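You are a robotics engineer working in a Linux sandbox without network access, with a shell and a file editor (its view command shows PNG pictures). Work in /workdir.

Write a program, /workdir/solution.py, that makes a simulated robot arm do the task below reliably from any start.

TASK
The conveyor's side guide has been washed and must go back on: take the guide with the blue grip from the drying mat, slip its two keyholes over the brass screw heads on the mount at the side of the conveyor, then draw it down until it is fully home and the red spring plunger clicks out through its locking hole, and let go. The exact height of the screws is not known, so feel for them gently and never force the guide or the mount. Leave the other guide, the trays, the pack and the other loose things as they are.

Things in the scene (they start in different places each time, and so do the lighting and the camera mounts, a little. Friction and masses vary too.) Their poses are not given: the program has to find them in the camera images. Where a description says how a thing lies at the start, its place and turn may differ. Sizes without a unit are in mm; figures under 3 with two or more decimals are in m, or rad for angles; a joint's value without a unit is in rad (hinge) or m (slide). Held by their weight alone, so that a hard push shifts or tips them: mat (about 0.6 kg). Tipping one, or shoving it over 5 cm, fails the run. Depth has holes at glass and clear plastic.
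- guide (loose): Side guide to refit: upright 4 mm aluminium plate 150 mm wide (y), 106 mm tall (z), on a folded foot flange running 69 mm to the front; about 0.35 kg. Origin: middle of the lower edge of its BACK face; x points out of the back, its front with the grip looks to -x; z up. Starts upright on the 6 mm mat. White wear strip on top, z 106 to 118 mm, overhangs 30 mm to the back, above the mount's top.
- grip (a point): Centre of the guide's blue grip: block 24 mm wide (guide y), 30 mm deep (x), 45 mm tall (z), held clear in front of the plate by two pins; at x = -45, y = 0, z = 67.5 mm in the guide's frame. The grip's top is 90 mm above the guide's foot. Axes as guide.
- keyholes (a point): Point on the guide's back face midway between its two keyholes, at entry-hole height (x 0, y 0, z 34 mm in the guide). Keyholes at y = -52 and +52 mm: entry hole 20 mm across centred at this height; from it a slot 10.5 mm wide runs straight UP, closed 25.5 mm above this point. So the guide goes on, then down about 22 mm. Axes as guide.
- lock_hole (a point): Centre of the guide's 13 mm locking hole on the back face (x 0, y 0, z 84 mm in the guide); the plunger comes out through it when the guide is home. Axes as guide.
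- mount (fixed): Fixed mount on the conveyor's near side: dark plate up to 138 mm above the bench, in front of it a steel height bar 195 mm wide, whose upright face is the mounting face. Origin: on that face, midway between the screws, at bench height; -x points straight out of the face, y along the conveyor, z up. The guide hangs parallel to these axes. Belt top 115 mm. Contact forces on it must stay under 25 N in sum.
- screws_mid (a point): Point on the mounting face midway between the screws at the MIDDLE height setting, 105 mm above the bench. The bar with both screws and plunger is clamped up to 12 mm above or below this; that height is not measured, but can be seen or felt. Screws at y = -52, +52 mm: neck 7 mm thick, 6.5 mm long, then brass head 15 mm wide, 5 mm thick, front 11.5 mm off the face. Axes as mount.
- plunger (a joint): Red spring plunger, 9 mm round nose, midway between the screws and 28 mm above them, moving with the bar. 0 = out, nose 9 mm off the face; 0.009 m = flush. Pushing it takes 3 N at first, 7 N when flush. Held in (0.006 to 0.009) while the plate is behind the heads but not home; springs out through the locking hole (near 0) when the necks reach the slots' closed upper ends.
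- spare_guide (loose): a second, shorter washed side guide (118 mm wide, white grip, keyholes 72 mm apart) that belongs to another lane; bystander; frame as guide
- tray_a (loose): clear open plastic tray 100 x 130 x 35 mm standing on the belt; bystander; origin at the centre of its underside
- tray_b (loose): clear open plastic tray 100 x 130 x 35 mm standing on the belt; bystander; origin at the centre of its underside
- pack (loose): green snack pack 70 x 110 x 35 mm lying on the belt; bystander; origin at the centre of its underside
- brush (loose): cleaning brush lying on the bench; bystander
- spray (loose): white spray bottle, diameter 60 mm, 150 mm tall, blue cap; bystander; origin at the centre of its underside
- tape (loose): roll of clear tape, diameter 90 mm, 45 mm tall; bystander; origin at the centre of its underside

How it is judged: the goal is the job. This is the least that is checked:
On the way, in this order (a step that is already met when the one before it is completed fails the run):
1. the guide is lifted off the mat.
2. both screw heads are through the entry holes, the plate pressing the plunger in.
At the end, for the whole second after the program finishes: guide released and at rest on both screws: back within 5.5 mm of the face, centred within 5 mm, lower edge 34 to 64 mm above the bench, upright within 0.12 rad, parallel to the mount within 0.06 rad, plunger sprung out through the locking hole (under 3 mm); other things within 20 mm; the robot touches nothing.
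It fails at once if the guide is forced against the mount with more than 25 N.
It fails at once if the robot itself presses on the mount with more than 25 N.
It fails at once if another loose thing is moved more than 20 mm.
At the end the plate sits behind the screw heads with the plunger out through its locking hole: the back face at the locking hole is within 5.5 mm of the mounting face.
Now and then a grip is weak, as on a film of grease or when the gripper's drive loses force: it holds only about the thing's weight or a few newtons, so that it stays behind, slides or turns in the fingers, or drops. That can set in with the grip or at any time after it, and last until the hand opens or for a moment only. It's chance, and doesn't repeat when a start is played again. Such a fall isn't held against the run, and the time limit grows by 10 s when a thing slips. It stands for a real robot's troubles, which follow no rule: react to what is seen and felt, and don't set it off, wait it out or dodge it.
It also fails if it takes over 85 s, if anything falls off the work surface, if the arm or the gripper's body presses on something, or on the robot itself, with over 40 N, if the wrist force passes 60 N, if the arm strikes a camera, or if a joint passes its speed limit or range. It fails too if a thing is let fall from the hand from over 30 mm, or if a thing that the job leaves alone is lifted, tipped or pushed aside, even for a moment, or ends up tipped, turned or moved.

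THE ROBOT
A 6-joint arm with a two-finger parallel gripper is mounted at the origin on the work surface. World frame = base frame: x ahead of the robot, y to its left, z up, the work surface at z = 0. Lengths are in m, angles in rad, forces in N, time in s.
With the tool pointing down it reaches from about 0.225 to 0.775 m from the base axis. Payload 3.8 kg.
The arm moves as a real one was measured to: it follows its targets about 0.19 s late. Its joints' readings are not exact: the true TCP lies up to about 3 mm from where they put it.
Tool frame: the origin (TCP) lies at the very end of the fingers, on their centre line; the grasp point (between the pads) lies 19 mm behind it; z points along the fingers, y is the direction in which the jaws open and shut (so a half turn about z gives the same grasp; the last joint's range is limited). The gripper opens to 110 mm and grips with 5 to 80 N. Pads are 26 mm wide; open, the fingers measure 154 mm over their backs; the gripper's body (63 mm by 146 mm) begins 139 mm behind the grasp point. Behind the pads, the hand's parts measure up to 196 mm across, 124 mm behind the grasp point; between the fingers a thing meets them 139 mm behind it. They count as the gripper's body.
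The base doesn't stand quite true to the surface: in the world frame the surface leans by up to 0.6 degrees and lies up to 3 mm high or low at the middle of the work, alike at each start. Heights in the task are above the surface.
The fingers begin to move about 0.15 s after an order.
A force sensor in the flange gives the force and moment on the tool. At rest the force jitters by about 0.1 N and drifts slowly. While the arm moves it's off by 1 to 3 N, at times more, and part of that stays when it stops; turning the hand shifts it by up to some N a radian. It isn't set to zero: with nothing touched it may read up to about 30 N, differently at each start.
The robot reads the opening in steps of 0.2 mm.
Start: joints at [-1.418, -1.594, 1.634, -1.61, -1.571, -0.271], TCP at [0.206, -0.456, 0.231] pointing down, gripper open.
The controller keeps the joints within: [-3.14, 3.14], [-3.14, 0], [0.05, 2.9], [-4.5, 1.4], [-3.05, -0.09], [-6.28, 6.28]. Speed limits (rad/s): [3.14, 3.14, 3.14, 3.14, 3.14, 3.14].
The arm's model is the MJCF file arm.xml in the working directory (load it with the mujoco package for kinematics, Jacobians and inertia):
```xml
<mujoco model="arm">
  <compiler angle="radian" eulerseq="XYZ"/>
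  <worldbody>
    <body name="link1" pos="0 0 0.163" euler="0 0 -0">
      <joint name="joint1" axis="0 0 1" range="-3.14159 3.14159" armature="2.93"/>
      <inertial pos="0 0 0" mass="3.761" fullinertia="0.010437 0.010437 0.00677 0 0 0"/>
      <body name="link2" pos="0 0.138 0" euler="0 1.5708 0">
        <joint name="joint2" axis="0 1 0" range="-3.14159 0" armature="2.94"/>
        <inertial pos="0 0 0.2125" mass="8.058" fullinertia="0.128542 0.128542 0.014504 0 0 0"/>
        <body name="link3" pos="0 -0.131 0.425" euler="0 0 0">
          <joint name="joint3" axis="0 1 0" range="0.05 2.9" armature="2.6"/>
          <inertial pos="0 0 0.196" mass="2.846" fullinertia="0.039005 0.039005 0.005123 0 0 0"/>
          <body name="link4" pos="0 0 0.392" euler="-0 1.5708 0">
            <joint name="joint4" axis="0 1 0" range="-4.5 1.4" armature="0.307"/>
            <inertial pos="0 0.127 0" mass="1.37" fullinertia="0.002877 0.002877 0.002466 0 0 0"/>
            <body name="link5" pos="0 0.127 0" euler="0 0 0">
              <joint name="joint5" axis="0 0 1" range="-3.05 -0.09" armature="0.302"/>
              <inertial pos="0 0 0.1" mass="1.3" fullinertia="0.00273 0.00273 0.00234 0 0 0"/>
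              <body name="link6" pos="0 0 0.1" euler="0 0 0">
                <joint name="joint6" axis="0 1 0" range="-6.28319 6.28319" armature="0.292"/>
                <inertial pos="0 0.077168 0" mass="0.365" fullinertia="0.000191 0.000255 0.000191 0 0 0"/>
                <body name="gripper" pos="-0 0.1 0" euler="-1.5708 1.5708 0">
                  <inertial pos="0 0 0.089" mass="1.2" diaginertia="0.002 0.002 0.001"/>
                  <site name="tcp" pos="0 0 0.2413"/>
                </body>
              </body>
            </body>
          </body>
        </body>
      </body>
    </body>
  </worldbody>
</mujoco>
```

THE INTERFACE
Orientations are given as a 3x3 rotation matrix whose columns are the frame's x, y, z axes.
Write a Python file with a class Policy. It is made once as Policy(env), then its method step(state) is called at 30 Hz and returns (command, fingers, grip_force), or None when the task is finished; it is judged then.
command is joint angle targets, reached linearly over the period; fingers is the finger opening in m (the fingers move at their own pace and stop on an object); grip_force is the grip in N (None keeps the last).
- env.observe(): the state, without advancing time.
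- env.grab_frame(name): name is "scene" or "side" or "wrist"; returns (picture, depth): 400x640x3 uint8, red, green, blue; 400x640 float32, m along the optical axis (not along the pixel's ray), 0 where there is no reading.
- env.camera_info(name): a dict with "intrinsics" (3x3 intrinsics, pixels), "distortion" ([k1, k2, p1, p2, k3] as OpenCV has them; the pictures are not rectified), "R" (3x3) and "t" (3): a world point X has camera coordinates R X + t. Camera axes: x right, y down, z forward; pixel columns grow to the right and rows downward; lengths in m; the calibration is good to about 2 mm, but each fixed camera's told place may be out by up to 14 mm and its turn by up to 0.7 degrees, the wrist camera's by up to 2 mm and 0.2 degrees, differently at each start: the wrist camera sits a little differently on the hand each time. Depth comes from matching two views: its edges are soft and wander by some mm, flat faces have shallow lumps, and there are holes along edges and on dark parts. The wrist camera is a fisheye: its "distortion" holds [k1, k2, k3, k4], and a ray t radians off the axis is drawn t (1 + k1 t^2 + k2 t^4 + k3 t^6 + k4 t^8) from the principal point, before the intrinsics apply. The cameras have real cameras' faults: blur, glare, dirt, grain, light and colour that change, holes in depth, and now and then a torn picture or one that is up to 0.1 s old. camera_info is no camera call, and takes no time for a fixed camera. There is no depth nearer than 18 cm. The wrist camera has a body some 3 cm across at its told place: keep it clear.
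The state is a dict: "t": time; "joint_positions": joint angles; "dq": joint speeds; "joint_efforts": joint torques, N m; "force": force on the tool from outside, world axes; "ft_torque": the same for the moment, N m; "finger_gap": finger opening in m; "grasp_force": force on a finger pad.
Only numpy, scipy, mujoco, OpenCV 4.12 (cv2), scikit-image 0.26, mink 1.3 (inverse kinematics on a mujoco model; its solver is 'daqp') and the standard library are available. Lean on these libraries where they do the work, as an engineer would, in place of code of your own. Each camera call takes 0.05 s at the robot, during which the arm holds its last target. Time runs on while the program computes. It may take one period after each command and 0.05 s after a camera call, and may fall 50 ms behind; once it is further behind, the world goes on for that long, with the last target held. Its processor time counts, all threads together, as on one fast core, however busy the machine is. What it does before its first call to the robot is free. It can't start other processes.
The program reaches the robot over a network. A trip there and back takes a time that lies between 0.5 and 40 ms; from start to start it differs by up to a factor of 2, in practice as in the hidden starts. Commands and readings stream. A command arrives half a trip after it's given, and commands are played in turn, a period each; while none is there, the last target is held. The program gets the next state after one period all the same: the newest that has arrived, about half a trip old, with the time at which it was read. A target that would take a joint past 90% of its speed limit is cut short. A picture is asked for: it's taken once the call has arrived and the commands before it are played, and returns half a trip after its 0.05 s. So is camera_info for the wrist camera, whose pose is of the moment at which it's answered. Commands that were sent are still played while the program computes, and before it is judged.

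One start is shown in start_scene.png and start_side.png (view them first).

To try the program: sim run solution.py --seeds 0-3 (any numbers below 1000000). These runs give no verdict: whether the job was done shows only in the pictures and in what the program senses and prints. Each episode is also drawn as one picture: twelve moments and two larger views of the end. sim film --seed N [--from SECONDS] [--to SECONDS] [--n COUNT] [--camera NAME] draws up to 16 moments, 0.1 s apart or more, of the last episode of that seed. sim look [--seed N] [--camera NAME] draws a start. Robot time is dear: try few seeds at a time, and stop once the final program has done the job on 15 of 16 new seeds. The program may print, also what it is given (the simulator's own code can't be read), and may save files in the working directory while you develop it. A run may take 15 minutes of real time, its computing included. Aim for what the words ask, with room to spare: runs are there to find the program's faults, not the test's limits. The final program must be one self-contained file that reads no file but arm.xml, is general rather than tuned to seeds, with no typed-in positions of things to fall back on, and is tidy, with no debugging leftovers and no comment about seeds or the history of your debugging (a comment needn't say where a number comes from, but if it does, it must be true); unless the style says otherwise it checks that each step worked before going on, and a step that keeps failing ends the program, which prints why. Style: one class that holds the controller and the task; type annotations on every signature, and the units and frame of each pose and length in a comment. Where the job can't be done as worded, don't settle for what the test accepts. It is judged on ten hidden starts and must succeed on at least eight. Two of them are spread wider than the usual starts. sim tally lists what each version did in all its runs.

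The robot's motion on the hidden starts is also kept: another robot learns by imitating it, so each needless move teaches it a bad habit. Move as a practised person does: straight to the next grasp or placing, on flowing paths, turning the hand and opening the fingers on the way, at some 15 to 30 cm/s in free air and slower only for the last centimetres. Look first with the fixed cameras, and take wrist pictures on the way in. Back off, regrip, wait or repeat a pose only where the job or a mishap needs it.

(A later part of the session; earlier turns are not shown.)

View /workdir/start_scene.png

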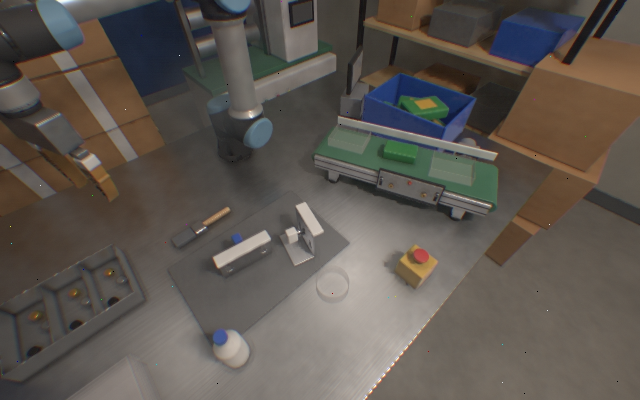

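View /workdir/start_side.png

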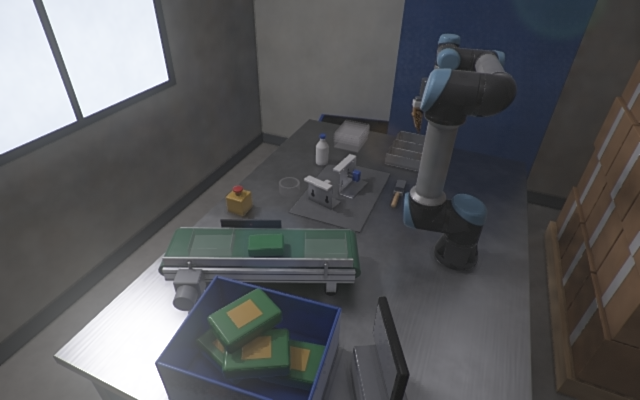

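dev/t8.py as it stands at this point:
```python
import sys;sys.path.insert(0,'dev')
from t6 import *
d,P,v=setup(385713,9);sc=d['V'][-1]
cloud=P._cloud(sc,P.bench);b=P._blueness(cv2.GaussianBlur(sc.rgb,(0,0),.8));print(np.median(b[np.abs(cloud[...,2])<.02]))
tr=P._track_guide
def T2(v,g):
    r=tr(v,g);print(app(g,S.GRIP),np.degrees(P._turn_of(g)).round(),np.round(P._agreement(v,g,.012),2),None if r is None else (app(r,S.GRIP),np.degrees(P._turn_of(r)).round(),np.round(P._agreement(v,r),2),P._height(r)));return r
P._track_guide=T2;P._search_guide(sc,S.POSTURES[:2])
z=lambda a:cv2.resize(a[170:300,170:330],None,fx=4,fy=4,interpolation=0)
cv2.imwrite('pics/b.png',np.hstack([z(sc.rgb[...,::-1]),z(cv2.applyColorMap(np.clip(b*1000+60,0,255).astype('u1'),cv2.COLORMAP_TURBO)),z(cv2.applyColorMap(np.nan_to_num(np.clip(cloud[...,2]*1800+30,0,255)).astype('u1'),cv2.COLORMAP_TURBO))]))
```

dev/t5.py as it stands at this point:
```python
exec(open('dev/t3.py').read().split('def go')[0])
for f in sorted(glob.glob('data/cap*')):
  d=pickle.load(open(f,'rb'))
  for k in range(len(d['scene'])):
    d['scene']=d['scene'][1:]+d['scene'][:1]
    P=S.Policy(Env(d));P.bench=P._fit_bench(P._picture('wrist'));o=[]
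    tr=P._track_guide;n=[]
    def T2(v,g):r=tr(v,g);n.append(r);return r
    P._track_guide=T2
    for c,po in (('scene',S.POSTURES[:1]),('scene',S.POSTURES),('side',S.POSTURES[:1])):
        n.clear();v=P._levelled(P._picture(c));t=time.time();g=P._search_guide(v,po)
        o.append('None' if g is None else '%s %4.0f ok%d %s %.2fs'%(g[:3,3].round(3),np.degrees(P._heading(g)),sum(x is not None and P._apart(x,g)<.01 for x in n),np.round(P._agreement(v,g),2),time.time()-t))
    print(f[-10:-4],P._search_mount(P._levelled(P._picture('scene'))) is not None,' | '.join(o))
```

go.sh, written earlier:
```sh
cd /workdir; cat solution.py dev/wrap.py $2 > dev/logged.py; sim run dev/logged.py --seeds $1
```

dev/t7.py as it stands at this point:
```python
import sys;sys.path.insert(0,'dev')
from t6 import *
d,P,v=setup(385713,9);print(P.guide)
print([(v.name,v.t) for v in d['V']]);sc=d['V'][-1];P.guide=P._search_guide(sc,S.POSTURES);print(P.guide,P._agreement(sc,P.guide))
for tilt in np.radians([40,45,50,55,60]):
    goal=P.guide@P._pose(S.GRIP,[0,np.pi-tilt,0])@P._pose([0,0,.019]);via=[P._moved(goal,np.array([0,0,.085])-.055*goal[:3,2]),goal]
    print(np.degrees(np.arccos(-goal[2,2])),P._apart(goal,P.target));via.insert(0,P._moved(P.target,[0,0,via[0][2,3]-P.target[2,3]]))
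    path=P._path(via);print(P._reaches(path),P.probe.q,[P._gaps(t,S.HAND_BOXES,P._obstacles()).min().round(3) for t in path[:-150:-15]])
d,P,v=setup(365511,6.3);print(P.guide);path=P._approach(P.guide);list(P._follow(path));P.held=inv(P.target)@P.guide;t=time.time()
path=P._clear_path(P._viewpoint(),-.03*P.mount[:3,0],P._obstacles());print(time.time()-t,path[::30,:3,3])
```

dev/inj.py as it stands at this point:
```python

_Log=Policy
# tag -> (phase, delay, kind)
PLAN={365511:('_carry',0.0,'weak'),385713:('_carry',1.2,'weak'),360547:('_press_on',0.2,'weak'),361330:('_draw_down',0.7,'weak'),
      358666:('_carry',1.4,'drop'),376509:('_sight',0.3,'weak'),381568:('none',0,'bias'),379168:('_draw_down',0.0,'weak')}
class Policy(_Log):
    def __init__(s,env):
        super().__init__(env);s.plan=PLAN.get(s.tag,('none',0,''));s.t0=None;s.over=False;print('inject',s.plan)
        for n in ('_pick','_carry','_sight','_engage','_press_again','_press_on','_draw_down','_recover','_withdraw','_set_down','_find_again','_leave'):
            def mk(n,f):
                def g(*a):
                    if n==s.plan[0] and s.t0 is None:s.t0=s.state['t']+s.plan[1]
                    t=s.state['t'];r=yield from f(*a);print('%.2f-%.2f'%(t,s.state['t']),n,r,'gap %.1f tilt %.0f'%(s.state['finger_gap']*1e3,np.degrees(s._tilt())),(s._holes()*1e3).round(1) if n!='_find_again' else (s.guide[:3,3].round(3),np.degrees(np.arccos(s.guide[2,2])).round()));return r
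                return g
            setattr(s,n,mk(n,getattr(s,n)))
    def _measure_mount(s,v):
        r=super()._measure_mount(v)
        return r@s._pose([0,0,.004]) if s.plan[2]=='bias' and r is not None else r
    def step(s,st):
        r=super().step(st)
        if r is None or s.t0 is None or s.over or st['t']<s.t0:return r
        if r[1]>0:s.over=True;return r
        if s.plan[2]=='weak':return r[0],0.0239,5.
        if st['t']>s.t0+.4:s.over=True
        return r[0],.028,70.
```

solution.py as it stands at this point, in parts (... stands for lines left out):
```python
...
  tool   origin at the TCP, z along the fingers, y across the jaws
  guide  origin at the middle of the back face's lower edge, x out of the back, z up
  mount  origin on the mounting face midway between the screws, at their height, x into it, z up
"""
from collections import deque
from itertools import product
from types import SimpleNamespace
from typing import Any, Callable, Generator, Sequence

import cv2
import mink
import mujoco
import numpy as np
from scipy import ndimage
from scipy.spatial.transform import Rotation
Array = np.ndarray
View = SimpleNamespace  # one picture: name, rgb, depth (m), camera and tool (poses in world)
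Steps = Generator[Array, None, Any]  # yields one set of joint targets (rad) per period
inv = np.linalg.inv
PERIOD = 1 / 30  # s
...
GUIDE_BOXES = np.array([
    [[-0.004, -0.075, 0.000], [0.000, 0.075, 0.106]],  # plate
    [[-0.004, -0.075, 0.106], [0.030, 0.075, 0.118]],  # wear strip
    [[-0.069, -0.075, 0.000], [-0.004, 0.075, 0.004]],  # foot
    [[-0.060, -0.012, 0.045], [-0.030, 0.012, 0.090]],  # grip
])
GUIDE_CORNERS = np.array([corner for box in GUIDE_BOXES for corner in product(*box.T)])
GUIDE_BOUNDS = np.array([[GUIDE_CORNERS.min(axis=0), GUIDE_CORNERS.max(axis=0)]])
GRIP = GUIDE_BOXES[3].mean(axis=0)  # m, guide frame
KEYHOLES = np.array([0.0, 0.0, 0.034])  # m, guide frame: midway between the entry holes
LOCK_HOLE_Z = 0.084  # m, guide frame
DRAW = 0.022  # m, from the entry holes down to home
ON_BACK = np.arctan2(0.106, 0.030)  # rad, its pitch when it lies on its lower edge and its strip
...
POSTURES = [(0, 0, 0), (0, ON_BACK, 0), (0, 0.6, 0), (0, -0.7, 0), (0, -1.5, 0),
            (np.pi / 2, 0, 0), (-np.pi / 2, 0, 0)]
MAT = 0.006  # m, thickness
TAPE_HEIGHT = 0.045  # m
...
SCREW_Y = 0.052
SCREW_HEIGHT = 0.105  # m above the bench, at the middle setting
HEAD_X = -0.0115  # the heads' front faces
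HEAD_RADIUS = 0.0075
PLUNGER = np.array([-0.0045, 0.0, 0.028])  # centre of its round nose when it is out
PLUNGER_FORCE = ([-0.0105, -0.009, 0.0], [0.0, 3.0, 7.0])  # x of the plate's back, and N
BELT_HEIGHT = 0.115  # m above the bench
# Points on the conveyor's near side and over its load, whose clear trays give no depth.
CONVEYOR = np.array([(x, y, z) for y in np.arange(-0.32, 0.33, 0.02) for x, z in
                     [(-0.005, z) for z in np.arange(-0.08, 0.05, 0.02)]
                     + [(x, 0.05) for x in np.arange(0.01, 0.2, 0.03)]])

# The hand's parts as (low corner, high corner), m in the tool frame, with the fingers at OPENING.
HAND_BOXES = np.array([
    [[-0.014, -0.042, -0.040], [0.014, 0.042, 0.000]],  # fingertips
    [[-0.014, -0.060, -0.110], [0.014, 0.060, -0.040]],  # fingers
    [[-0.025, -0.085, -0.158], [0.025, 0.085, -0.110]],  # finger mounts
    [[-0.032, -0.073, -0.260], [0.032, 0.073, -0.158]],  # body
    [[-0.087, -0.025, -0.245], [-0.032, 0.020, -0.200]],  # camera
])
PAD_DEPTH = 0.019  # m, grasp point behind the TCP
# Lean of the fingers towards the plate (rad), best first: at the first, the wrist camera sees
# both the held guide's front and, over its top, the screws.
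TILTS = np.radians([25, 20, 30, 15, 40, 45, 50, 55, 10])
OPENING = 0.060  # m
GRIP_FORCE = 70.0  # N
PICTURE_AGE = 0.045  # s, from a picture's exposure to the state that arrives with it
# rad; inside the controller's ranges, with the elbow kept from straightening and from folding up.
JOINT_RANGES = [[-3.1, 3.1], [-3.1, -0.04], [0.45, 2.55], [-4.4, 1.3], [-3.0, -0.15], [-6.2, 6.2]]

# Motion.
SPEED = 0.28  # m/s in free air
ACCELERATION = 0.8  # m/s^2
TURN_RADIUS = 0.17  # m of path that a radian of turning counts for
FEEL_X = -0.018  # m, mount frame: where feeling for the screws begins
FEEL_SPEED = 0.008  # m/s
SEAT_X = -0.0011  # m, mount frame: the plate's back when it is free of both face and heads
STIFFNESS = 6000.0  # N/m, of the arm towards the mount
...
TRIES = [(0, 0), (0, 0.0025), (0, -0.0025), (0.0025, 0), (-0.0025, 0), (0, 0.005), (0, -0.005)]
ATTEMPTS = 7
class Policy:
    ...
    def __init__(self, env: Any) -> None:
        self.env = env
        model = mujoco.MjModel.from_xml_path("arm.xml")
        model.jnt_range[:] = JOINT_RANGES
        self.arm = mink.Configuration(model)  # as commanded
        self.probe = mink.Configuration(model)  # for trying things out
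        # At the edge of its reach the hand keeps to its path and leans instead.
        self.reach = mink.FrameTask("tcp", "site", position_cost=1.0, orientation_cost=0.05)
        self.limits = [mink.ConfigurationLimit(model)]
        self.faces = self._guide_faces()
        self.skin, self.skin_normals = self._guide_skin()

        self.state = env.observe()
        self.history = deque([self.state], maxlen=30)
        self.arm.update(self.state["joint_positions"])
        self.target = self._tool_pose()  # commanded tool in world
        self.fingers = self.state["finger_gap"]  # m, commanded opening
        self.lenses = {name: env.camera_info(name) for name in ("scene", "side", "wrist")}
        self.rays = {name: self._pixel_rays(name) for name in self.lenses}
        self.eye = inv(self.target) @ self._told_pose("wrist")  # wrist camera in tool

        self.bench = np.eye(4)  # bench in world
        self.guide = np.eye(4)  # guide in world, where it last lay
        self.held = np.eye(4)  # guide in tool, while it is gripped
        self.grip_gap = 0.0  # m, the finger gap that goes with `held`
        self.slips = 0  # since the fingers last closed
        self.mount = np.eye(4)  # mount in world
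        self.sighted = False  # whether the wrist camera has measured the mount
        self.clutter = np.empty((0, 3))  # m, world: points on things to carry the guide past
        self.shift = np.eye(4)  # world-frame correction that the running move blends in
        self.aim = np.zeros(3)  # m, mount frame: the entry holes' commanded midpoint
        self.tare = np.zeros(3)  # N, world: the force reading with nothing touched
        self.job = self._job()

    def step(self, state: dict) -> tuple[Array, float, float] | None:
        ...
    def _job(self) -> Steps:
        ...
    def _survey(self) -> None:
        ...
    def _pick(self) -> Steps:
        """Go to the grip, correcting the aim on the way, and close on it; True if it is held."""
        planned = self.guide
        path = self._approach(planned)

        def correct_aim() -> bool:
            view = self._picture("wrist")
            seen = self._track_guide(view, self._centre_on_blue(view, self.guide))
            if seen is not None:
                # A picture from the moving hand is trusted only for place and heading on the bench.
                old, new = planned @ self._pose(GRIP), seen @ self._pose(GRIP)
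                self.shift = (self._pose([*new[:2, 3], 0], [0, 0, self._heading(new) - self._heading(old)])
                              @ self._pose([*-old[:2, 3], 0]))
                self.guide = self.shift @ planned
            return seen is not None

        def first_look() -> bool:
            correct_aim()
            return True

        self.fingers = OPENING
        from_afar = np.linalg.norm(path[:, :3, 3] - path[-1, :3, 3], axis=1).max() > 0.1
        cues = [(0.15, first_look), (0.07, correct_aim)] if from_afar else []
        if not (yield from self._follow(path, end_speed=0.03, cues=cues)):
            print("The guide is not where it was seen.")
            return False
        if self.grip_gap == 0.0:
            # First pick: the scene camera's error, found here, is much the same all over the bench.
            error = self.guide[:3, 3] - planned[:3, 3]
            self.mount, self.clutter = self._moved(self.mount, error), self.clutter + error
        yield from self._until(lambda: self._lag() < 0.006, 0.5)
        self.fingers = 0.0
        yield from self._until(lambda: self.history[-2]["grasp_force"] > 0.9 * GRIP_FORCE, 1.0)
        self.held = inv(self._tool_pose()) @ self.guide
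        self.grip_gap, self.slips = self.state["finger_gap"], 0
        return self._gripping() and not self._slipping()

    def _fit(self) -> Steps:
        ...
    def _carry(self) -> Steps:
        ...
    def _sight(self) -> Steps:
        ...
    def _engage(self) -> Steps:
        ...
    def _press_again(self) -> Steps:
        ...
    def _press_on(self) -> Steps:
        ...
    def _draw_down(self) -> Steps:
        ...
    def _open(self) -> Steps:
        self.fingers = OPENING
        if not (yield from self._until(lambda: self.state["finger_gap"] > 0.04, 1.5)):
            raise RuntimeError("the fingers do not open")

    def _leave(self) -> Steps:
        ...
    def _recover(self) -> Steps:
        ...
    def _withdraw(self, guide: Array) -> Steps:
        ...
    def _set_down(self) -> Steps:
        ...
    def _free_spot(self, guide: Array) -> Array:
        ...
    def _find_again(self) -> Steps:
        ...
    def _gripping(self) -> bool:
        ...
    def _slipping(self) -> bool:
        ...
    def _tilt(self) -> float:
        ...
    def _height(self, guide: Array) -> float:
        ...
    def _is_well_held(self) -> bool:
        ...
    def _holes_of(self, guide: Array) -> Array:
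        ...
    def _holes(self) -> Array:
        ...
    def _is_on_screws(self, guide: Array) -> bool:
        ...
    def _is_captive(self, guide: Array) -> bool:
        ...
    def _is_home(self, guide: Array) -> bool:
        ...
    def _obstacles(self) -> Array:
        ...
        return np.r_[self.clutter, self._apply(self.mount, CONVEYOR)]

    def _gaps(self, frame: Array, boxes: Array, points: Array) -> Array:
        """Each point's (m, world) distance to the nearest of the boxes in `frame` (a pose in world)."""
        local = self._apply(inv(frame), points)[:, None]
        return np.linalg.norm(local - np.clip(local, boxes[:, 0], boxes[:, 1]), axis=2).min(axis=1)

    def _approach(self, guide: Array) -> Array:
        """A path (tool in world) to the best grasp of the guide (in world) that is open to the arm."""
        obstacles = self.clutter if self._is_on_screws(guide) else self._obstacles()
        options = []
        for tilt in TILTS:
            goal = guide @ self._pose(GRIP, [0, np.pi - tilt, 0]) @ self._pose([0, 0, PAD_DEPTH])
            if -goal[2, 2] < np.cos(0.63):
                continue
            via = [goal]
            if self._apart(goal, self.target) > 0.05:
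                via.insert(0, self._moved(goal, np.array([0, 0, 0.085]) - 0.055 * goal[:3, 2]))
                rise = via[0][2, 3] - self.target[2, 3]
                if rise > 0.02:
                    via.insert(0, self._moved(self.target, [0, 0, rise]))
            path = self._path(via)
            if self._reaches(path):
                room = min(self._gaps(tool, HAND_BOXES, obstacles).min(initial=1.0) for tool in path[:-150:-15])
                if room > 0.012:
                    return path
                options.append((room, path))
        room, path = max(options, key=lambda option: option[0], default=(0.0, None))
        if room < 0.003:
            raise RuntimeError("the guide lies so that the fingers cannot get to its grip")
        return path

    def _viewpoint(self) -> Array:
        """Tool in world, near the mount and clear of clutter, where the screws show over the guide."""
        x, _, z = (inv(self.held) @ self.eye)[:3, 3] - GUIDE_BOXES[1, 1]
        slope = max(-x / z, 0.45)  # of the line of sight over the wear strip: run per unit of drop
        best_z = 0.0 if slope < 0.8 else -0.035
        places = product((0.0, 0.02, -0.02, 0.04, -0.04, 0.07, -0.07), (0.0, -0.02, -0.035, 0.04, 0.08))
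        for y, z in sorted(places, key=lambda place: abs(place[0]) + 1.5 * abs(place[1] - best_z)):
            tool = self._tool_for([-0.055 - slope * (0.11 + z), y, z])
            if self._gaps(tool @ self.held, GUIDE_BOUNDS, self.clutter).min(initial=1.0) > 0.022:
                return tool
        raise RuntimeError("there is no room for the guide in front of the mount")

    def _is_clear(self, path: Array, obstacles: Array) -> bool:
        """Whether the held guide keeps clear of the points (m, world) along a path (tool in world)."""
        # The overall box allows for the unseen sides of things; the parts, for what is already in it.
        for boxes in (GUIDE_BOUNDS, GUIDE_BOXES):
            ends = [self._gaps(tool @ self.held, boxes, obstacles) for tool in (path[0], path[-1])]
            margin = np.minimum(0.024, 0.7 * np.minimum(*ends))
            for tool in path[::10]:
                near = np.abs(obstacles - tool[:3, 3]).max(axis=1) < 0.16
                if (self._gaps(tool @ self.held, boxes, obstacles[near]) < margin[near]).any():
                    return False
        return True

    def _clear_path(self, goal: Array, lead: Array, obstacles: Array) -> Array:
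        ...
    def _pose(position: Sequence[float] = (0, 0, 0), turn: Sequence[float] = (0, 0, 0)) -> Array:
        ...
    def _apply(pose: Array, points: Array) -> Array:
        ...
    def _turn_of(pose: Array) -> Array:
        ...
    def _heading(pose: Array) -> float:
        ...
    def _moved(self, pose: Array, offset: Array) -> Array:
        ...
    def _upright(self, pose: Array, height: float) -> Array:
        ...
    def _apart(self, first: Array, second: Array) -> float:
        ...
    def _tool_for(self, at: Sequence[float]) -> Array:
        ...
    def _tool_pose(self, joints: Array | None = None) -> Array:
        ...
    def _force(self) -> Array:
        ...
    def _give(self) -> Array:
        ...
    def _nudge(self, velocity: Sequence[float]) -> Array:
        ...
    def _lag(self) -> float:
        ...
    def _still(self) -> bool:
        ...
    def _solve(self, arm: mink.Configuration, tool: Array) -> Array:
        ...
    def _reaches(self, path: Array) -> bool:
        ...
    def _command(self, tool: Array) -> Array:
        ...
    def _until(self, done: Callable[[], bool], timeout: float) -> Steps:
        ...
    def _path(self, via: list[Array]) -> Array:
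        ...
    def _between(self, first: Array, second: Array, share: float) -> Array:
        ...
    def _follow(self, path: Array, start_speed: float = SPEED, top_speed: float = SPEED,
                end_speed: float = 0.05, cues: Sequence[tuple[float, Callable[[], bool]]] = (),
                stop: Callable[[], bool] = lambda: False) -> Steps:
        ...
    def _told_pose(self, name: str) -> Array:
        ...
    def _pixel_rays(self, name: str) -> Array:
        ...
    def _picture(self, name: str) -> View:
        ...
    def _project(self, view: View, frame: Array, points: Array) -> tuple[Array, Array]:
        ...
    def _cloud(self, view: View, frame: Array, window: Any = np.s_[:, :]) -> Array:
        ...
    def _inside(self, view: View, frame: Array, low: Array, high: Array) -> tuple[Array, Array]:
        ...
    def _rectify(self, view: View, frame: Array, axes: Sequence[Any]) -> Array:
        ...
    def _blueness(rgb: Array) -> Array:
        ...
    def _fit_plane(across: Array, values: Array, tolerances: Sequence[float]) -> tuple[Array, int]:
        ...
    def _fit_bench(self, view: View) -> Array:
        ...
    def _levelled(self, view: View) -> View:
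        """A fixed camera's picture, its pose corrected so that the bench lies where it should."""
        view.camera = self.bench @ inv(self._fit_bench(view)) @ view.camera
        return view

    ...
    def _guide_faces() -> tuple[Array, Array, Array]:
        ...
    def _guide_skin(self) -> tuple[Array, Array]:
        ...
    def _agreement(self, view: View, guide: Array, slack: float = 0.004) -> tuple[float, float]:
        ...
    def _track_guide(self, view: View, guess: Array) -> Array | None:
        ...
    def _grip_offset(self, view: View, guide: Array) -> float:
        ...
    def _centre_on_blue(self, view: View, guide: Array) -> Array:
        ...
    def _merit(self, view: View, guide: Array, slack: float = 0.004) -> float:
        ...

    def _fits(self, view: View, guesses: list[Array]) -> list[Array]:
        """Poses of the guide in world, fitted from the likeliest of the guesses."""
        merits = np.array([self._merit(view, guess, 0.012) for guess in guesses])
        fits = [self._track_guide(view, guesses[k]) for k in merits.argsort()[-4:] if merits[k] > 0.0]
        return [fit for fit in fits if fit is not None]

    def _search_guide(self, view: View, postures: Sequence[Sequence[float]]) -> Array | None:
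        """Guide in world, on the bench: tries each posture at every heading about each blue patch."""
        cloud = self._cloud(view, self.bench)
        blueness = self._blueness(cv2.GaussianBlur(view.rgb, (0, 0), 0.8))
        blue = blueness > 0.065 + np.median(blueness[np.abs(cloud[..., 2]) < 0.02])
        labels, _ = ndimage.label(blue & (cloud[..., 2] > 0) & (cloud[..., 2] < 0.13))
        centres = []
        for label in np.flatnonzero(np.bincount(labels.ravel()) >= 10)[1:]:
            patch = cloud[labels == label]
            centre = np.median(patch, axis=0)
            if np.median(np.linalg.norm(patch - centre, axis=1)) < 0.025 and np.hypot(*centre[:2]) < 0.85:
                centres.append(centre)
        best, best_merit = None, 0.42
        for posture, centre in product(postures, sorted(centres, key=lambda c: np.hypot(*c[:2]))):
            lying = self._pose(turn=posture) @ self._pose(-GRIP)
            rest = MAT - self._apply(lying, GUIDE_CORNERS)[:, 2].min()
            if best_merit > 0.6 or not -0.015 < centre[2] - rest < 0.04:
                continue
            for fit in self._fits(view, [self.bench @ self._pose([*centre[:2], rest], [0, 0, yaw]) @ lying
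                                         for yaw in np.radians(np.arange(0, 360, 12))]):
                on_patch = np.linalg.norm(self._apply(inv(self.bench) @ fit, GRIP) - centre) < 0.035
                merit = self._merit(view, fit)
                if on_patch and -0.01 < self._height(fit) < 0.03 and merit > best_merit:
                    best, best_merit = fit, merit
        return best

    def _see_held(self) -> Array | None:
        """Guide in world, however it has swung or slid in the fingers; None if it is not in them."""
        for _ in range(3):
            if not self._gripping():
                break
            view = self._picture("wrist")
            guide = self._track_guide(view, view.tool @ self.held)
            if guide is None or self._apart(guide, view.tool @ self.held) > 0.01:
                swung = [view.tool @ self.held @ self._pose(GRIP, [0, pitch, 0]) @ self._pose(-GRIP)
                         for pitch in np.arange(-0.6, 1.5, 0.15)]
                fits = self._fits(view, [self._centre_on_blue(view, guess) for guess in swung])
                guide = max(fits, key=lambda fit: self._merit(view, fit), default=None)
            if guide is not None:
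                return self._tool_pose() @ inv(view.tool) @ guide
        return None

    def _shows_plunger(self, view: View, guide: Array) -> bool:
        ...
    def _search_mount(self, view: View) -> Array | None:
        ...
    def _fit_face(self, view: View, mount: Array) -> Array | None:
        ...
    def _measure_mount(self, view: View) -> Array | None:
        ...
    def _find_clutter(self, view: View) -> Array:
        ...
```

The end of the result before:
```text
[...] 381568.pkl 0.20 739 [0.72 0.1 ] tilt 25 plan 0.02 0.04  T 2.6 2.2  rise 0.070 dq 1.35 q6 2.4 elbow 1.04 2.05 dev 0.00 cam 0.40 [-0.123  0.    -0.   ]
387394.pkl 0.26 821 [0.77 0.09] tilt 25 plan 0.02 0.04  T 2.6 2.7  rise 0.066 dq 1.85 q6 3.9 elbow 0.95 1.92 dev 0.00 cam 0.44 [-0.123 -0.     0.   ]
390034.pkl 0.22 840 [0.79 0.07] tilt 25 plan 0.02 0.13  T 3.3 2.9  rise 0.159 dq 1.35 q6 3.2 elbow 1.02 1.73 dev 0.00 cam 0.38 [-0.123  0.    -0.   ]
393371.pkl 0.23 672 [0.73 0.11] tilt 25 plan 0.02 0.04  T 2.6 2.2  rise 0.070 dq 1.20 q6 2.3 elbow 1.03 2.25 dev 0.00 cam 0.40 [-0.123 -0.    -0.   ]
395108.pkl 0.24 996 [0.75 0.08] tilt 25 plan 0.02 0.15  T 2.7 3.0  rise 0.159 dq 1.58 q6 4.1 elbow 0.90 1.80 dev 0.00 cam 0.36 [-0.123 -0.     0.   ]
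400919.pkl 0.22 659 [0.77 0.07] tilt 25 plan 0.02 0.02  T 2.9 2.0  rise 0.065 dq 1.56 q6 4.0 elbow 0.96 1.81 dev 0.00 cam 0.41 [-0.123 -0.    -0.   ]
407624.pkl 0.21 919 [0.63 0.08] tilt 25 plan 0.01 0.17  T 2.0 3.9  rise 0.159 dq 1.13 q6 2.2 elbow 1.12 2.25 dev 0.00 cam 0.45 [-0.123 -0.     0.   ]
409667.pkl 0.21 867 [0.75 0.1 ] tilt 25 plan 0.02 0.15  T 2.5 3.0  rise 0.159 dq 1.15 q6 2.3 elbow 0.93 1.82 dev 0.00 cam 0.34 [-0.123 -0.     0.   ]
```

```bash
cd /workdir; python dev/t8.py | head -14; cat > dev/t9.py <<'E'
exec(open('dev/t3.py').read().split('def go')[0])
for f in ['data/cap_2_381568.pkl','data/cap_2_393371.pkl']:
    d=pickle.load(open(f,'rb'));P=S.Policy(Env(d));P._survey();g=P._gaps(P.guide,S.GUIDE_BOUNDS,P._obstacles());k=g<.04;print(app(inv(P.guide),P._obstacles()[k]),g[k])
E
python dev/t9.py
```

```text
-0.00777605
[ 0.5567 -0.2036  0.0688] [-0. -0. 84.] [0.39 0.31] None
[ 0.5567 -0.2036  0.0688] [   0.    0. -144.] [0.32 0.22] None
[ 0.5567 -0.2036  0.0688] [   0.    0. -132.] [0.35 0.16] None
[0.5079 0.5172 0.0704] [   0.    0. -168.] [0.19 0.  ] None
[0.5079 0.5172 0.0704] [   0.    0. -132.] [0.27 0.03] None
[0.5079 0.5172 0.0704] [   0.    0. -156.] [0.36 0.02] None
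[0.5079 0.5172 0.0704] [   0.    0. -144.] [0.38 0.  ] None
[ 0.5567 -0.2036  0.063 ] [  76.   44. -100.] [0.66 0.05] None
[ 0.5567 -0.2036  0.063 ] [-54.  59.  71.] [0.75 0.1 ] None
[ 0.5567 -0.2036  0.063 ] [-90.  29. 118.] [0.73 0.06] None
[ 0.5567 -0.2036  0.063 ] [-83.  37. 109.] [0.78 0.05] None
[0.508  0.5172 0.0645] [-109.   -0.  143.] [0.09 0.  ] None
[0.508  0.5172 0.0645] [ 103.   11. -135.] [0.12 0.  ] None
[[-0.1017 -0.085   0.1193]
 [-0.0947 -0.0955  0.1187]
 [-0.0928 -0.0988  0.1209]
 [-0.0937 -0.0879  0.1186]
 [-0.0849 -0.1074  0.1194]
 [-0.0847 -0.0998  0.1179]
 [-0.0836 -0.0893  0.1185]
 [-0.0757 -0.1086  0.1184]
 [-0.0743 -0.1012  0.1188]
 [-0.074  -0.0936  0.1175]
 [-0.0664 -0.1126  0.1172]
 [-0.0643 -0.0996  0.1197]
 [-0.0644 -0.0949  0.1171]
 [-0.0564 -0.1109  0.1184]
 [-0.055  -0.1008  0.1192]] [0.0342 0.0329 0.0338 0.0279 0.0361 0.0294 0.0204 0.0342 0.0267 0.0192 0.0376 0.0246 0.0199 0.036  0.0258]
[[-0.1072 -0.0759  0.1162]
 [-0.0978 -0.0872  0.1193]
 [-0.098  -0.0812  0.1162]
 [-0.0922 -0.1035  0.1174]
 [-0.0907 -0.0914  0.1166]
 [-0.0885 -0.083   0.1167]
 [-0.0815 -0.1035  0.1169]
 [-0.0792 -0.0941  0.1203]
 [-0.0773 -0.0891  0.1199]
 [-0.0717 -0.1054  0.1185]
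 [-0.071  -0.0988  0.1194]
 [-0.0677 -0.0922  0.118 ]
 [-0.0629 -0.1069  0.1189]
 [-0.0604 -0.0966  0.116 ]
 [-0.054  -0.1097  0.1163]
 [-0.0501 -0.1     0.1156]
 [-0.0449 -0.1147  0.1176]
 [-0.0414 -0.105   0.1161]
 [-0.0343 -0.1148  0.1179]
 [-0.0302 -0.1055  0.1175]] [0.0382 0.0313 0.0296 0.0367 0.0272 0.0211 0.0311 0.0218 0.0165 0.0305 0.024  0.0172 0.0319 0.0216 0.0347 0.025  0.0397 0.03   0.0398 0.0305]
```

```bash
cd /workdir; python - <<'E'
s=open('solution.py').read()
def rep(a,b):
    global s
    assert s.count(a)==1,a; s=s.replace(a,b)
def between(a,b,new):
    global s
    i=s.index(a);j=s.index(b,i);s=s[:i]+new+s[j:]
rep("for boxes in (GUIDE_BOUNDS, GUIDE_BOXES):","for boxes, room in ((GUIDE_BOUNDS, 0.024), (GUIDE_BOXES, 0.008)):")
rep("np.minimum(0.024, 0.7 * np.minimum(*ends))","np.minimum(room, 0.7 * np.minimum(*ends))")
between("    def _fits","    def _search_guide",'''    def _fits(self, view: View, guesses: list[Array], count: int) -> Iterator[Array]:
        """Poses of the guide in world, fitted from up to `count` of the guesses, likeliest first."""
        merits = np.array([self._merit(view, guess, 0.012) for guess in guesses])
        fits = (self._track_guide(view, guesses[k]) for k in np.argsort(-merits)[:count] if merits[k] > 0.15)
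        return (fit for fit in fits if fit is not None)

''')
between("            if best_merit > 0.6 or","        return best\n",'''            if not -0.015 < centre[2] - rest < 0.04:
                continue
            guesses = [self.bench @ self._pose([*centre[:2], rest], [0, 0, yaw]) @ lying
                       for yaw in np.radians(np.arange(0, 360, 15))]
            for fit in self._fits(view, guesses, 16):
                on_patch = np.linalg.norm(self._apply(inv(self.bench) @ fit, GRIP) - centre) < 0.035
                merit = self._merit(view, fit)
                if on_patch and -0.01 < self._height(fit) < 0.03 and merit > best_merit:
                    best, best_merit = fit, merit
                if best_merit > 0.55:
                    return best
''')
rep("for guess in swung])\n","for guess in swung], 4)\n")
rep("Generator, Sequence","Generator, Iterator, Sequence")
open('solution.py','w').write(s)
E
python dev/t8.py | grep -v None; python dev/t7.py 2>&1| sed 's/np.int64//g;s/np.float64//g'; OMP_NUM_THREADS=1 python dev/t5.py | cut -c1-130
```

```text
-0.00777605
[ 0.5567 -0.2036  0.063 ] [-39.  67.  51.] [0.56 0.07] (array([ 0.5442, -0.1944,  0.0643]), array([-59.,  64.,  47.]), array([0.59, 0.2 ]), -0.017221705353013764)
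[ 0.5567 -0.2036  0.063 ] [-10.  73.  13.] [0.55 0.09] (array([ 0.5387, -0.2041,  0.0626]), array([-3., 75.,  4.]), array([0.66, 0.05]), 0.004397490527503297)
None
[('wrist', 0.1667), ('scene', 0.25), ('wrist', 2.1417), ('wrist', 2.5667), ('wrist', 5.4667), ('wrist', 5.5583), ('wrist', 5.6417), ('wrist', 8.9667), ('scene', 9.0583)]
[[ 0.2634 -0.0817  0.9612  0.4857]
 [ 0.0172  0.9966  0.08   -0.2087]
 [-0.9645 -0.0045  0.264   0.0014]
 [ 0.      0.      0.      1.    ]] (0.6629526462395543, 0.05013927576601671)
34.694764845928475 0.1321657916104389
True [-0.4355 -0.8774  1.1642 -1.3176 -1.8595 -0.4355] [(0.001), (0.006), (0.014), (0.02), (0.024), (0.03), (0.041), (0.052), (0.063), (0.072)]
29.694945673967155 0.12653550354064405
True [-0.4519 -0.9475  1.263  -1.4318 -1.8291 -0.4725] [(0.001), (0.006), (0.015), (0.02), (0.025), (0.031), (0.041), (0.053), (0.064), (0.074)]
24.695192038469862 0.12092839022637868
True [-0.4704 -1.0145  1.3586 -1.5438 -1.7953 -0.5089] [(0.001), (0.006), (0.016), (0.02), (0.025), (0.031), (0.042), (0.054), (0.065), (0.075)]
19.695554169172027 0.11536243232541271
True [-0.4909 -1.0782  1.4512 -1.6539 -1.7581 -0.5445] [(0.001), (0.006), (0.017), (0.02), (0.025), (0.032), (0.043), (0.055), (0.066), (0.076)]
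14.696150555181097 0.10986129426354352
True [-0.5137 -1.1388  1.5415 -1.7622 -1.7172 -0.5793] [(0.001), (0.006), (0.018), (0.02), (0.025), (0.032), (0.044), (0.056), (0.068), (0.078)]
[[ 0.0451 -0.9932  0.107   0.4809]
 [ 0.3097  0.1157  0.9438 -0.2381]
 [-0.9498 -0.0094  0.3128  0.0024]
 [ 0.      0.      0.      1.    ]]
0.2852356433868408 [[ 0.4851 -0.1983  0.0501]
 [ 0.4724 -0.211   0.068 ]
 [ 0.4658 -0.2176  0.0917]
 [ 0.4641 -0.2193  0.1202]
 [ 0.4639 -0.2195  0.1501]
 [ 0.4639 -0.2193  0.18  ]
 [ 0.4643 -0.2179  0.2083]
 [ 0.4661 -0.2114  0.23  ]
 [ 0.4701 -0.1962  0.2406]
 [ 0.4758 -0.1749  0.2433]
 [ 0.482  -0.1517  0.2436]
 [ 0.4882 -0.1283  0.2436]
 [ 0.4944 -0.1049  0.2436]
 [ 0.5007 -0.0814  0.2436]
 [ 0.5069 -0.058   0.2436]
 [ 0.5132 -0.0345  0.2436]
 [ 0.5194 -0.0111  0.2436]
 [ 0.5257  0.0123  0.2436]
 [ 0.5317  0.035   0.2427]
 [ 0.5369  0.0543  0.2374]
 [ 0.5399  0.0657  0.2219]
 [ 0.5409  0.0695  0.1966]
 [ 0.541   0.07    0.1673]
 [ 0.5411  0.0701  0.1373]
 [ 0.5411  0.0701  0.1072]]
286532 True [ 0.481 -0.114  0.003]  -17 ok1 [0.69 0.1 ] 0.08s | [ 0.481 -0.114  0.003]  -17 ok1 [0.69 0.1 ] 0.08s | None
286532 True [ 0.48  -0.115  0.003]  -16 ok3 [0.68 0.15] 0.10s | [ 0.48  -0.115  0.003]  -16 ok3 [0.68 0.15] 0.30s | None
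286532 True [ 0.48  -0.113  0.002]  -16 ok1 [0.73 0.09] 0.07s | [ 0.48  -0.113  0.002]  -16 ok1 [0.73 0.09] 0.06s | None
286724 True [ 0.534 -0.16   0.005]  -26 ok1 [0.72 0.09] 0.08s | [ 0.534 -0.16   0.005]  -26 ok1 [0.72 0.09] 0.06s | None
286724 True [ 0.534 -0.16   0.005]  -25 ok1 [0.72 0.12] 0.10s | [ 0.534 -0.16   0.005]  -25 ok1 [0.72 0.12] 0.06s | None
286724 True [ 0.534 -0.16   0.005]  -25 ok1 [0.73 0.1 ] 0.10s | [ 0.534 -0.16   0.005]  -25 ok1 [0.73 0.1 ] 0.07s | None
287245 True [ 0.594 -0.262  0.   ]    1 ok1 [0.71 0.13] 0.13s | [ 0.594 -0.262  0.   ]    1 ok1 [0.71 0.13] 0.12s | None
287245 True [ 0.594 -0.261  0.   ]    2 ok1 [0.73 0.11] 0.08s | [ 0.594 -0.261  0.   ]    2 ok1 [0.73 0.11] 0.06s | None
287245 True [ 0.594 -0.262  0.   ]    1 ok1 [0.72 0.1 ] 0.10s | [ 0.594 -0.262  0.   ]    1 ok1 [0.72 0.1 ] 0.06s | None
287394 True [ 0.475 -0.192  0.004]  105 ok1 [0.78 0.07] 0.10s | [ 0.475 -0.192  0.004]  105 ok1 [0.78 0.07] 0.07s | None
287394 True [ 0.474 -0.192  0.004]  104 ok1 [0.78 0.07] 0.21s | [ 0.474 -0.192  0.004]  104 ok1 [0.78 0.07] 0.15s | None
287394 True [ 0.471 -0.193  0.004]  105 ok1 [0.76 0.1 ] 0.11s | [ 0.471 -0.193  0.004]  105 ok1 [0.76 0.1 ] 0.07s | None
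300260 True [ 0.557 -0.345 -0.   ]    2 ok1 [0.81 0.08] 0.17s | [ 0.557 -0.345 -0.   ]    2 ok1 [0.81 0.08] 0.13s | [ 0.556 -0.342
300260 True [ 0.557 -0.346  0.   ]    2 ok1 [0.77 0.12] 0.11s | [ 0.557 -0.346  0.   ]    2 ok1 [0.77 0.12] 0.07s | [ 0.556 -0.342
300260 True [ 0.557 -0.345  0.   ]    2 ok1 [0.78 0.07] 0.13s | [ 0.557 -0.345  0.   ]    2 ok1 [0.78 0.07] 0.07s | [ 0.556 -0.342
336784 True [ 0.469 -0.12   0.   ]  -69 ok1 [0.68 0.05] 0.20s | [ 0.469 -0.12   0.   ]  -69 ok1 [0.68 0.05] 0.12s | None
340118 True [ 0.446 -0.141  0.003]  165 ok1 [0.72 0.15] 0.16s | [ 0.446 -0.141  0.003]  165 ok1 [0.72 0.15] 0.11s | None
352468 True [ 0.414 -0.093  0.001] -173 ok1 [0.71 0.15] 0.12s | [ 0.414 -0.093  0.001] -173 ok1 [0.71 0.15] 0.08s | None
355524 True [ 0.53  -0.121  0.004] -133 ok1 [0.86 0.03] 0.20s | [ 0.53  -0.121  0.004] -133 ok1 [0.86 0.03] 0.07s | [ 0.54  -0.117
358961 True [ 0.515 -0.119  0.003]  101 ok1 [0.77 0.04] 0.15s | [ 0.515 -0.119  0.003]  101 ok1 [0.77 0.04] 0.06s | None
361118 True [ 0.558 -0.279  0.002]    7 ok1 [0.76 0.12] 0.15s | [ 0.558 -0.279  0.002]    7 ok1 [0.76 0.12] 0.07s | [ 0.553 -0.277
366760 True [ 0.547 -0.264  0.003]  106 ok1 [0.83 0.04] 0.15s | [ 0.547 -0.264  0.003]  106 ok1 [0.83 0.04] 0.06s | None
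379168 True [ 0.542 -0.301  0.002]  -43 ok1 [0.73 0.09] 0.10s | [ 0.542 -0.301  0.002]  -43 ok1 [0.73 0.09] 0.06s | None
381568 True [ 0.62  -0.229  0.004]    7 ok1 [0.7  0.07] 0.12s | [ 0.62  -0.229  0.004]    7 ok1 [0.7  0.07] 0.08s | [ 0.612 -0.224
387394 True [ 0.553 -0.223  0.   ]  -91 ok1 [0.76 0.03] 0.11s | [ 0.553 -0.223  0.   ]  -91 ok1 [0.76 0.03] 0.06s | None
390034 True [ 0.443 -0.286  0.002]  135 ok1 [0.8  0.08] 0.07s | [ 0.443 -0.286  0.002]  135 ok1 [0.8  0.08] 0.07s | None
393371 True [ 0.552 -0.156  0.001]   14 ok1 [0.7 0.1] 0.06s | [ 0.552 -0.156  0.001]   14 ok1 [0.7 0.1] 0.06s | None
395108 True [ 0.489 -0.228  0.004] -154 ok1 [0.73 0.1 ] 0.07s | [ 0.489 -0.228  0.004] -154 ok1 [0.73 0.1 ] 0.07s | None
400919 True [ 0.513 -0.173  0.   ] -163 ok1 [0.78 0.07] 0.06s | [ 0.513 -0.173  0.   ] -163 ok1 [0.78 0.07] 0.06s | None
407624 True [ 0.484 -0.34   0.003]  -59 ok1 [0.65 0.06] 0.12s | [ 0.484 -0.34   0.003]  -59 ok1 [0.65 0.06] 0.07s | None
409667 True [ 0.495 -0.297  0.001]   47 ok1 [0.73 0.09] 0.06s | [ 0.495 -0.297  0.001]   47 ok1 [0.73 0.09] 0.07s | [ 0.492 -0.286
```

```bash
cd /workdir; python - <<'E'
s=open('solution.py').read()
def rep(a,b):
    global s
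    assert s.count(a)==1,a; s=s.replace(a,b)
def between(a,b,new):
    global s
    i=s.index(a);j=s.index(b,i);s=s[:i]+new+s[j:]
between("# The hand's parts","PAD_DEPTH",'''# The hand's parts as (low corner, high corner), m in the tool frame, with the fingers shut.
HAND_BOXES = np.array([
    [[-0.014, -0.012, -0.040], [0.014, 0.012, 0.000]],  # fingertips
    [[-0.014, -0.030, -0.110], [0.014, 0.030, -0.040]],  # fingers
    [[-0.025, -0.055, -0.158], [0.025, 0.055, -0.110]],  # finger mounts
    [[-0.032, -0.073, -0.260], [0.032, 0.073, -0.158]],  # body
    [[-0.087, -0.025, -0.245], [-0.032, 0.020, -0.200]],  # camera
])
''')
rep("OPENING = 0.060  # m\n","OPENINGS = (0.060, 0.040)  # m, as a rule and in a tight place\n")
between("    def _approach","    def _viewpoint",'''    def _approach(self, guide: Array) -> tuple[Array, float]:
        """A path (tool in world) and finger opening (m) for the best grasp of the guide (in world)."""
        obstacles = self.clutter if self._is_on_screws(guide) else self._obstacles()
        options = []
        for tilt in TILTS:
            goal = guide @ self._pose(GRIP, [0, np.pi - tilt, 0]) @ self._pose([0, 0, PAD_DEPTH])
            if -goal[2, 2] < np.cos(0.63):
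                continue
            via = [goal]
            if self._apart(goal, self.target) > 0.05:
                via.insert(0, self._moved(goal, np.array([0, 0, 0.085]) - 0.055 * goal[:3, 2]))
                rise = via[0][2, 3] - self.target[2, 3]
                if rise > 0.02:
                    via.insert(0, self._moved(self.target, [0, 0, rise]))
            path = self._path(via)
            if not self._reaches(path):
                continue
            for opening in OPENINGS:
                hand = HAND_BOXES.copy()
                hand[:3, :, 1] += [-opening / 2, opening / 2]
                room = min(self._gaps(tool, hand, obstacles).min(initial=1.0) for tool in path[:-150:-15])
                if room > 0.012:
                    return path, opening
                options.append((room, path, opening))
        room, path, opening = max(options, key=lambda option: option[0], default=(0.0, None, 0.0))
        if room < 0.003:
            raise RuntimeError("the guide lies so that the fingers cannot get to its grip")
        return path, opening

''')
rep("        path = self._approach(planned)\n","        path, self.fingers = self._approach(planned)\n")
rep("        self.fingers = OPENING\n        from_afar","        from_afar")
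rep('''        self.fingers = OPENING
        if not (yield from self._until(lambda: self.state["finger_gap"] > 0.04, 1.5)):''','''        self.fingers = OPENINGS[0]
        if not (yield from self._until(lambda: self.state["finger_gap"] > OPENINGS[1], 1.5)):''')
between("        if self.grip_gap == 0.0:","        yield from self._until(lambda: self._lag() < 0.006",'''        if not self.scene_error.any():
            # The scene camera's error, found at the first pick, is much the same all over the bench.
            self.scene_error = self.guide[:3, 3] - planned[:3, 3]
            self.mount = self._moved(self.mount, self.scene_error)
            self.clutter = self.clutter + self.scene_error
''')
rep("        self.shift = np.eye(4)  # world","        self.scene_error = np.zeros(3)  # m, world: to be added to what the scene camera shows\n        self.shift = np.eye(4)  # world")
rep("        view.camera = self.bench @ inv(self._fit_bench(view)) @ view.camera\n","        view.camera = self._moved(self.bench @ inv(self._fit_bench(view)) @ view.camera, self.scene_error)\n")
open('solution.py','w').write(s)
E
sed -i 's/path=P._approach(P.guide)/path=P._approach(P.guide)[0]/' dev/t3.py dev/t7.py
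sed -i "s/376509:('_sight',0.3,'weak')/376509:('_carry',0.0,'soft')/; s/        if s.plan\[2\]=='weak'/        if s.plan[2]=='soft':return r[0],0.,5.\n&/" dev/inj.py
bash dev/go.sh 0-1 dev/inj.py | grep -v ' track '; bash dev/go.sh 4-7 dev/inj.py | grep -v ' track '
```

```text
seed 0: ran (18.91 s, 0.42 s of it while the program computed)
  peaks (forces smoothed over 0.04 s; joint_speed as a share of its limit): {'wrist_N': 10.62, 'joint_speed': 0.38}
  printed:
    inject ('_carry', 0.0, 'weak')
    0.28-4.26 _pick True gap 21.7 tilt 25 [-410.1  119.8  -65. ]
    4.26-4.42 _carry False gap 23.7 tilt 25 [-410.1  119.8  -65.1]
    The grip is poor; setting the guide down to grip it afresh.
    4.76-5.66 _set_down None gap 24.0 tilt 26 [-411.   118.5  -64.1]
    6.36-6.44 _find_again None gap 60.0 tilt 26 (array([ 0.485, -0.197,  0.002]), np.float64(1.0))
    4.42-6.44 _recover None gap 60.0 tilt 26 [-411.   118.5  -63.9]
    6.44-7.14 _pick True gap 21.7 tilt 25 [-416.7  117.9  -67.6]
    7.14-9.85 _carry True gap 21.7 tilt 25 [-123.9    0.2   19.2]
    10.23 mount d [ 1.   9.4 -0.9] [-3. -1. 24.] h 0.1063
    9.85-10.23 _sight True gap 21.7 tilt 25 [-124.6   -7.1    1.4]
    11.90-13.50 _press_on True gap 21.7 tilt 25 [-1.7  0.1 -0.4]
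    10.23-13.50 _engage True gap 21.7 tilt 25 [-1.7  0.1 -0.4]
    13.50-16.10 _draw_down True gap 21.7 tilt 25 [ -0.7   0.  -22.8]
    red 0.12647927
    16.44-17.59 _leave True gap 60.0 tilt 25 [-65.6  -0.1  42. ]
    Done: the guide hangs on both screws and the plunger is out.
    tag 365511
seed 1: ran (21.54 s, 0.84 s of it while the program computed)
  peaks (forces smoothed over 0.04 s; joint_speed as a share of its limit): {'wrist_N': 10.64, 'joint_speed': 0.5}
  printed:
    inject ('_carry', 1.2, 'weak')
    0.31-3.72 _pick True gap 21.7 tilt 25 [-459.9  224.2  -65. ]
    3.72-4.98 _carry False gap 23.7 tilt 25 [-435.3  202.9   86.7]
    6.15-6.70 _find_again None gap 60.0 tilt 25 (array([ 0.49 , -0.237,  0.003]), np.float64(75.0))
    4.98-6.70 _recover None gap 60.0 tilt 25 [-395.5  173.    93.7]
    6.70-9.12 _pick True gap 21.7 tilt 40 [-398.5  271.5  -88.4]
    9.12-12.47 _carry True gap 21.7 tilt 40 [-143.4    7.2  -25.9]
    12.90 mount d [2.4 1.9 1. ] [-11.  -1.   1.] h 0.1069
    12.47-12.90 _sight True gap 21.7 tilt 39 [-1.361e+02 -1.000e-01 -3.470e+01]
    14.66-16.26 _press_on True gap 21.7 tilt 39 [-1.7  0.1 -0.4]
    12.90-16.26 _engage True gap 21.7 tilt 39 [-1.7  0.1 -0.4]
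    16.26-18.66 _draw_down True gap 21.7 tilt 39 [ -0.7   0.1 -22.1]
    red 0.59477603
    19.06-20.23 _leave True gap 60.0 tilt 39 [-65.3  -0.   42.7]
    Done: the guide hangs on both screws and the plunger is out.
    tag 385713
seed 0 drawn, picture: /workdir/pics/film_43_0.png
seed 1 drawn, picture: /workdir/pics/film_43_1.png
2 run
seed 4: ran (19.42 s, 0.22 s of it while the program computed)
  peaks (forces smoothed over 0.04 s; joint_speed as a share of its limit): {'wrist_N': 11.0, 'joint_speed': 0.57}
  printed:
    inject ('_carry', 1.4, 'drop')
    0.23-3.85 _pick True gap 21.7 tilt 25 [-229.   169.5  -65. ]
    3.85-5.45 _carry False gap 24.2 tilt 25 [-193.6   61.9   -5.5]
    6.65-6.73 _find_again None gap 60.0 tilt 25 (array([0.619, 0.004, 0.001]), np.float64(0.0))
    5.45-6.73 _recover None gap 60.0 tilt 25 [-182.3   43.2   -2.9]
    6.73-8.83 _pick True gap 21.7 tilt 25 [-155.6   46.4  -65.1]
    8.83-10.37 _carry True gap 21.7 tilt 25 [-136.6    2.2   -0.9]
    10.78 mount d [2.  4.4 9.6] [-8. -1. 21.] h 0.1147
    10.37-10.78 _sight True gap 21.7 tilt 25 [-125.9   -2.1   -9.7]
    12.45-14.05 _press_on True gap 21.7 tilt 25 [-1.7  0.1 -0.4]
    10.78-14.05 _engage True gap 21.7 tilt 25 [-1.7  0.1 -0.4]
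    14.05-16.62 _draw_down True gap 21.7 tilt 25 [ -0.6   0.1 -22.8]
    red 0.6250395
    16.97-18.12 _leave True gap 60.0 tilt 25 [-65.4  -0.1  42. ]
    Done: the guide hangs on both screws and the plunger is out.
    tag 358666
seed 5: ran (19.13 s, 0.4 s of it while the program computed)
  peaks (forces smoothed over 0.04 s; joint_speed as a share of its limit): {'wrist_N': 15.56, 'joint_speed': 0.24}
  printed:
    inject ('_carry', 0.0, 'soft')
    0.29-3.45 _pick True gap 21.7 tilt 25 [-499.   265.3  -65. ]
    3.45-3.58 _carry False gap 23.7 tilt 25 [-499.1  265.3  -65. ]
    The grip is poor; setting the guide down to grip it afresh.
    3.91-5.08 _set_down None gap 24.6 tilt 26 [-504.   268.3  -65. ]
    5.78-5.87 _find_again None gap 60.0 tilt 26 (array([ 0.557, -0.344,  0.002]), np.float64(1.0))
    3.58-5.87 _recover None gap 60.0 tilt 26 [-503.9  268.4  -64.9]
    5.87-6.53 _pick True gap 21.7 tilt 25 [-503.   267.9  -64. ]
    6.53-9.99 _carry True gap 21.7 tilt 25 [-123.8   20.2   19.2]
    10.38 mount d [ 2.7  2.5 -9.1] [-8. -2. 17.] h 0.0947
    9.99-10.38 _sight True gap 21.7 tilt 25 [-125.7   18.9    9.7]
    12.04-13.68 _press_on True gap 21.7 tilt 25 [-1.7  0.2 -0.4]
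    10.38-13.68 _engage True gap 21.7 tilt 25 [-1.7  0.2 -0.4]
    13.68-16.31 _draw_down True gap 21.7 tilt 25 [ -0.6   0.1 -23. ]
    red 0.41679713
    16.66-17.82 _leave True gap 60.0 tilt 25 [-65.4  -0.   41.8]
    Done: the guide hangs on both screws and the plunger is out.
    tag 376509
seed 6: ran (19.11 s, 0.3 s of it while the program computed)
  peaks (forces smoothed over 0.04 s; joint_speed as a share of its limit): {'wrist_N': 10.87, 'joint_speed': 0.37}
  printed:
    inject ('none', 0, 'bias')
    0.29-3.83 _pick True gap 21.7 tilt 25 [-324.7  124.4  -65. ]
    3.83-5.96 _carry True gap 21.7 tilt 25 [-132.5    5.1   -0.7]
    6.39 mount d [1.8 0.5 3.5] [-7. -0. 15.] h 0.1101
    5.96-6.39 _sight True gap 21.7 tilt 25 [-125.5    0.5   -9.4]
    8.06-8.72 _press_on False gap 21.7 tilt 25 [-10.8   0.2  -0.3]
    The heads stop the plate; feeling beside that place.
    9.72-10.38 _press_on False gap 21.7 tilt 25 [-10.7   0.1   2.2]
    The heads stop the plate; feeling beside that place.
    11.42-13.02 _press_on True gap 21.7 tilt 25 [-1.8  0.1 -2.8]
    6.39-13.02 _engage True gap 21.7 tilt 25 [-1.8  0.1 -0.3]
    13.02-16.18 _draw_down True gap 21.7 tilt 25 [ -0.9   0.  -24.7]
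    red 0.47455084
    16.57-17.73 _leave True gap 60.0 tilt 25 [-65.7  -0.   40. ]
    Done: the guide hangs on both screws and the plunger is out.
    tag 381568
seed 7: ran (27.55 s, 1.06 s of it while the program computed)
  peaks (forces smoothed over 0.04 s; joint_speed as a share of its limit): {'wrist_N': 10.42, 'joint_speed': 0.46}
  printed:
    inject ('_draw_down', 0.0, 'weak')
    0.27-3.33 _pick True gap 21.7 tilt 25 [-471.2  152.4  -65. ]
    3.33-6.83 _carry True gap 21.7 tilt 25 [-123.6    0.    18.3]
    7.21 mount d [-0.3 11.4  6.6] [-11.   2.  35.] h 0.1127
    6.83-7.21 _sight True gap 21.7 tilt 25 [-124.4   -8.4   -7.2]
    8.88-10.47 _press_on True gap 21.7 tilt 25 [-1.7  0.1 -0.3]
    7.21-10.47 _engage True gap 21.7 tilt 25 [-1.7  0.1 -0.3]
    10.47-10.51 _draw_down False gap 23.7 tilt 25 [-1.6  0.1 -0.3]
    Drawing the guide back from the mount.
    10.58-12.85 _withdraw None gap 23.9 tilt 25 [-71.7  -0.3   0.8]
    13.55-14.35 _find_again None gap 60.0 tilt 25 (array([0.629, 0.018, 0.003]), np.float64(77.0))
    10.51-14.35 _recover None gap 60.0 tilt 25 [-70.7  -0.3   0.8]
    14.35-16.83 _pick True gap 21.9 tilt 50 [-144.4   -0.8  -99.5]
    16.83-18.50 _carry True gap 21.7 tilt 50 [-159.6    1.2  -37.5]
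    18.88 mount d [-0.4 -0.4 -0.5] [-6. -1. -7.] h 0.1124
    18.50-18.88 _sight True gap 21.7 tilt 50 [-162.3   -1.4  -35.2]
    20.68-22.22 _press_on True gap 21.7 tilt 50 [-1.7 -0.  -0.3]
    18.88-22.22 _engage True gap 21.7 tilt 50 [-1.7 -0.  -0.3]
    22.22-24.75 _draw_down True gap 21.7 tilt 50 [ -0.7  -0.2 -22.6]
    red 0.66926515
    25.10-26.24 _leave True gap 60.0 tilt 50 [-65.5  -0.3  42.2]
    Done: the guide hangs on both screws and the plunger is out.
    tag 379168
seed 4 drawn, picture: /workdir/pics/film_47_4.png
seed 5 drawn, picture: /workdir/pics/film_47_5.png
seed 6 drawn, picture: /workdir/pics/film_47_6.png
seed 7 drawn, picture: /workdir/pics/film_47_7.png
4 run
```

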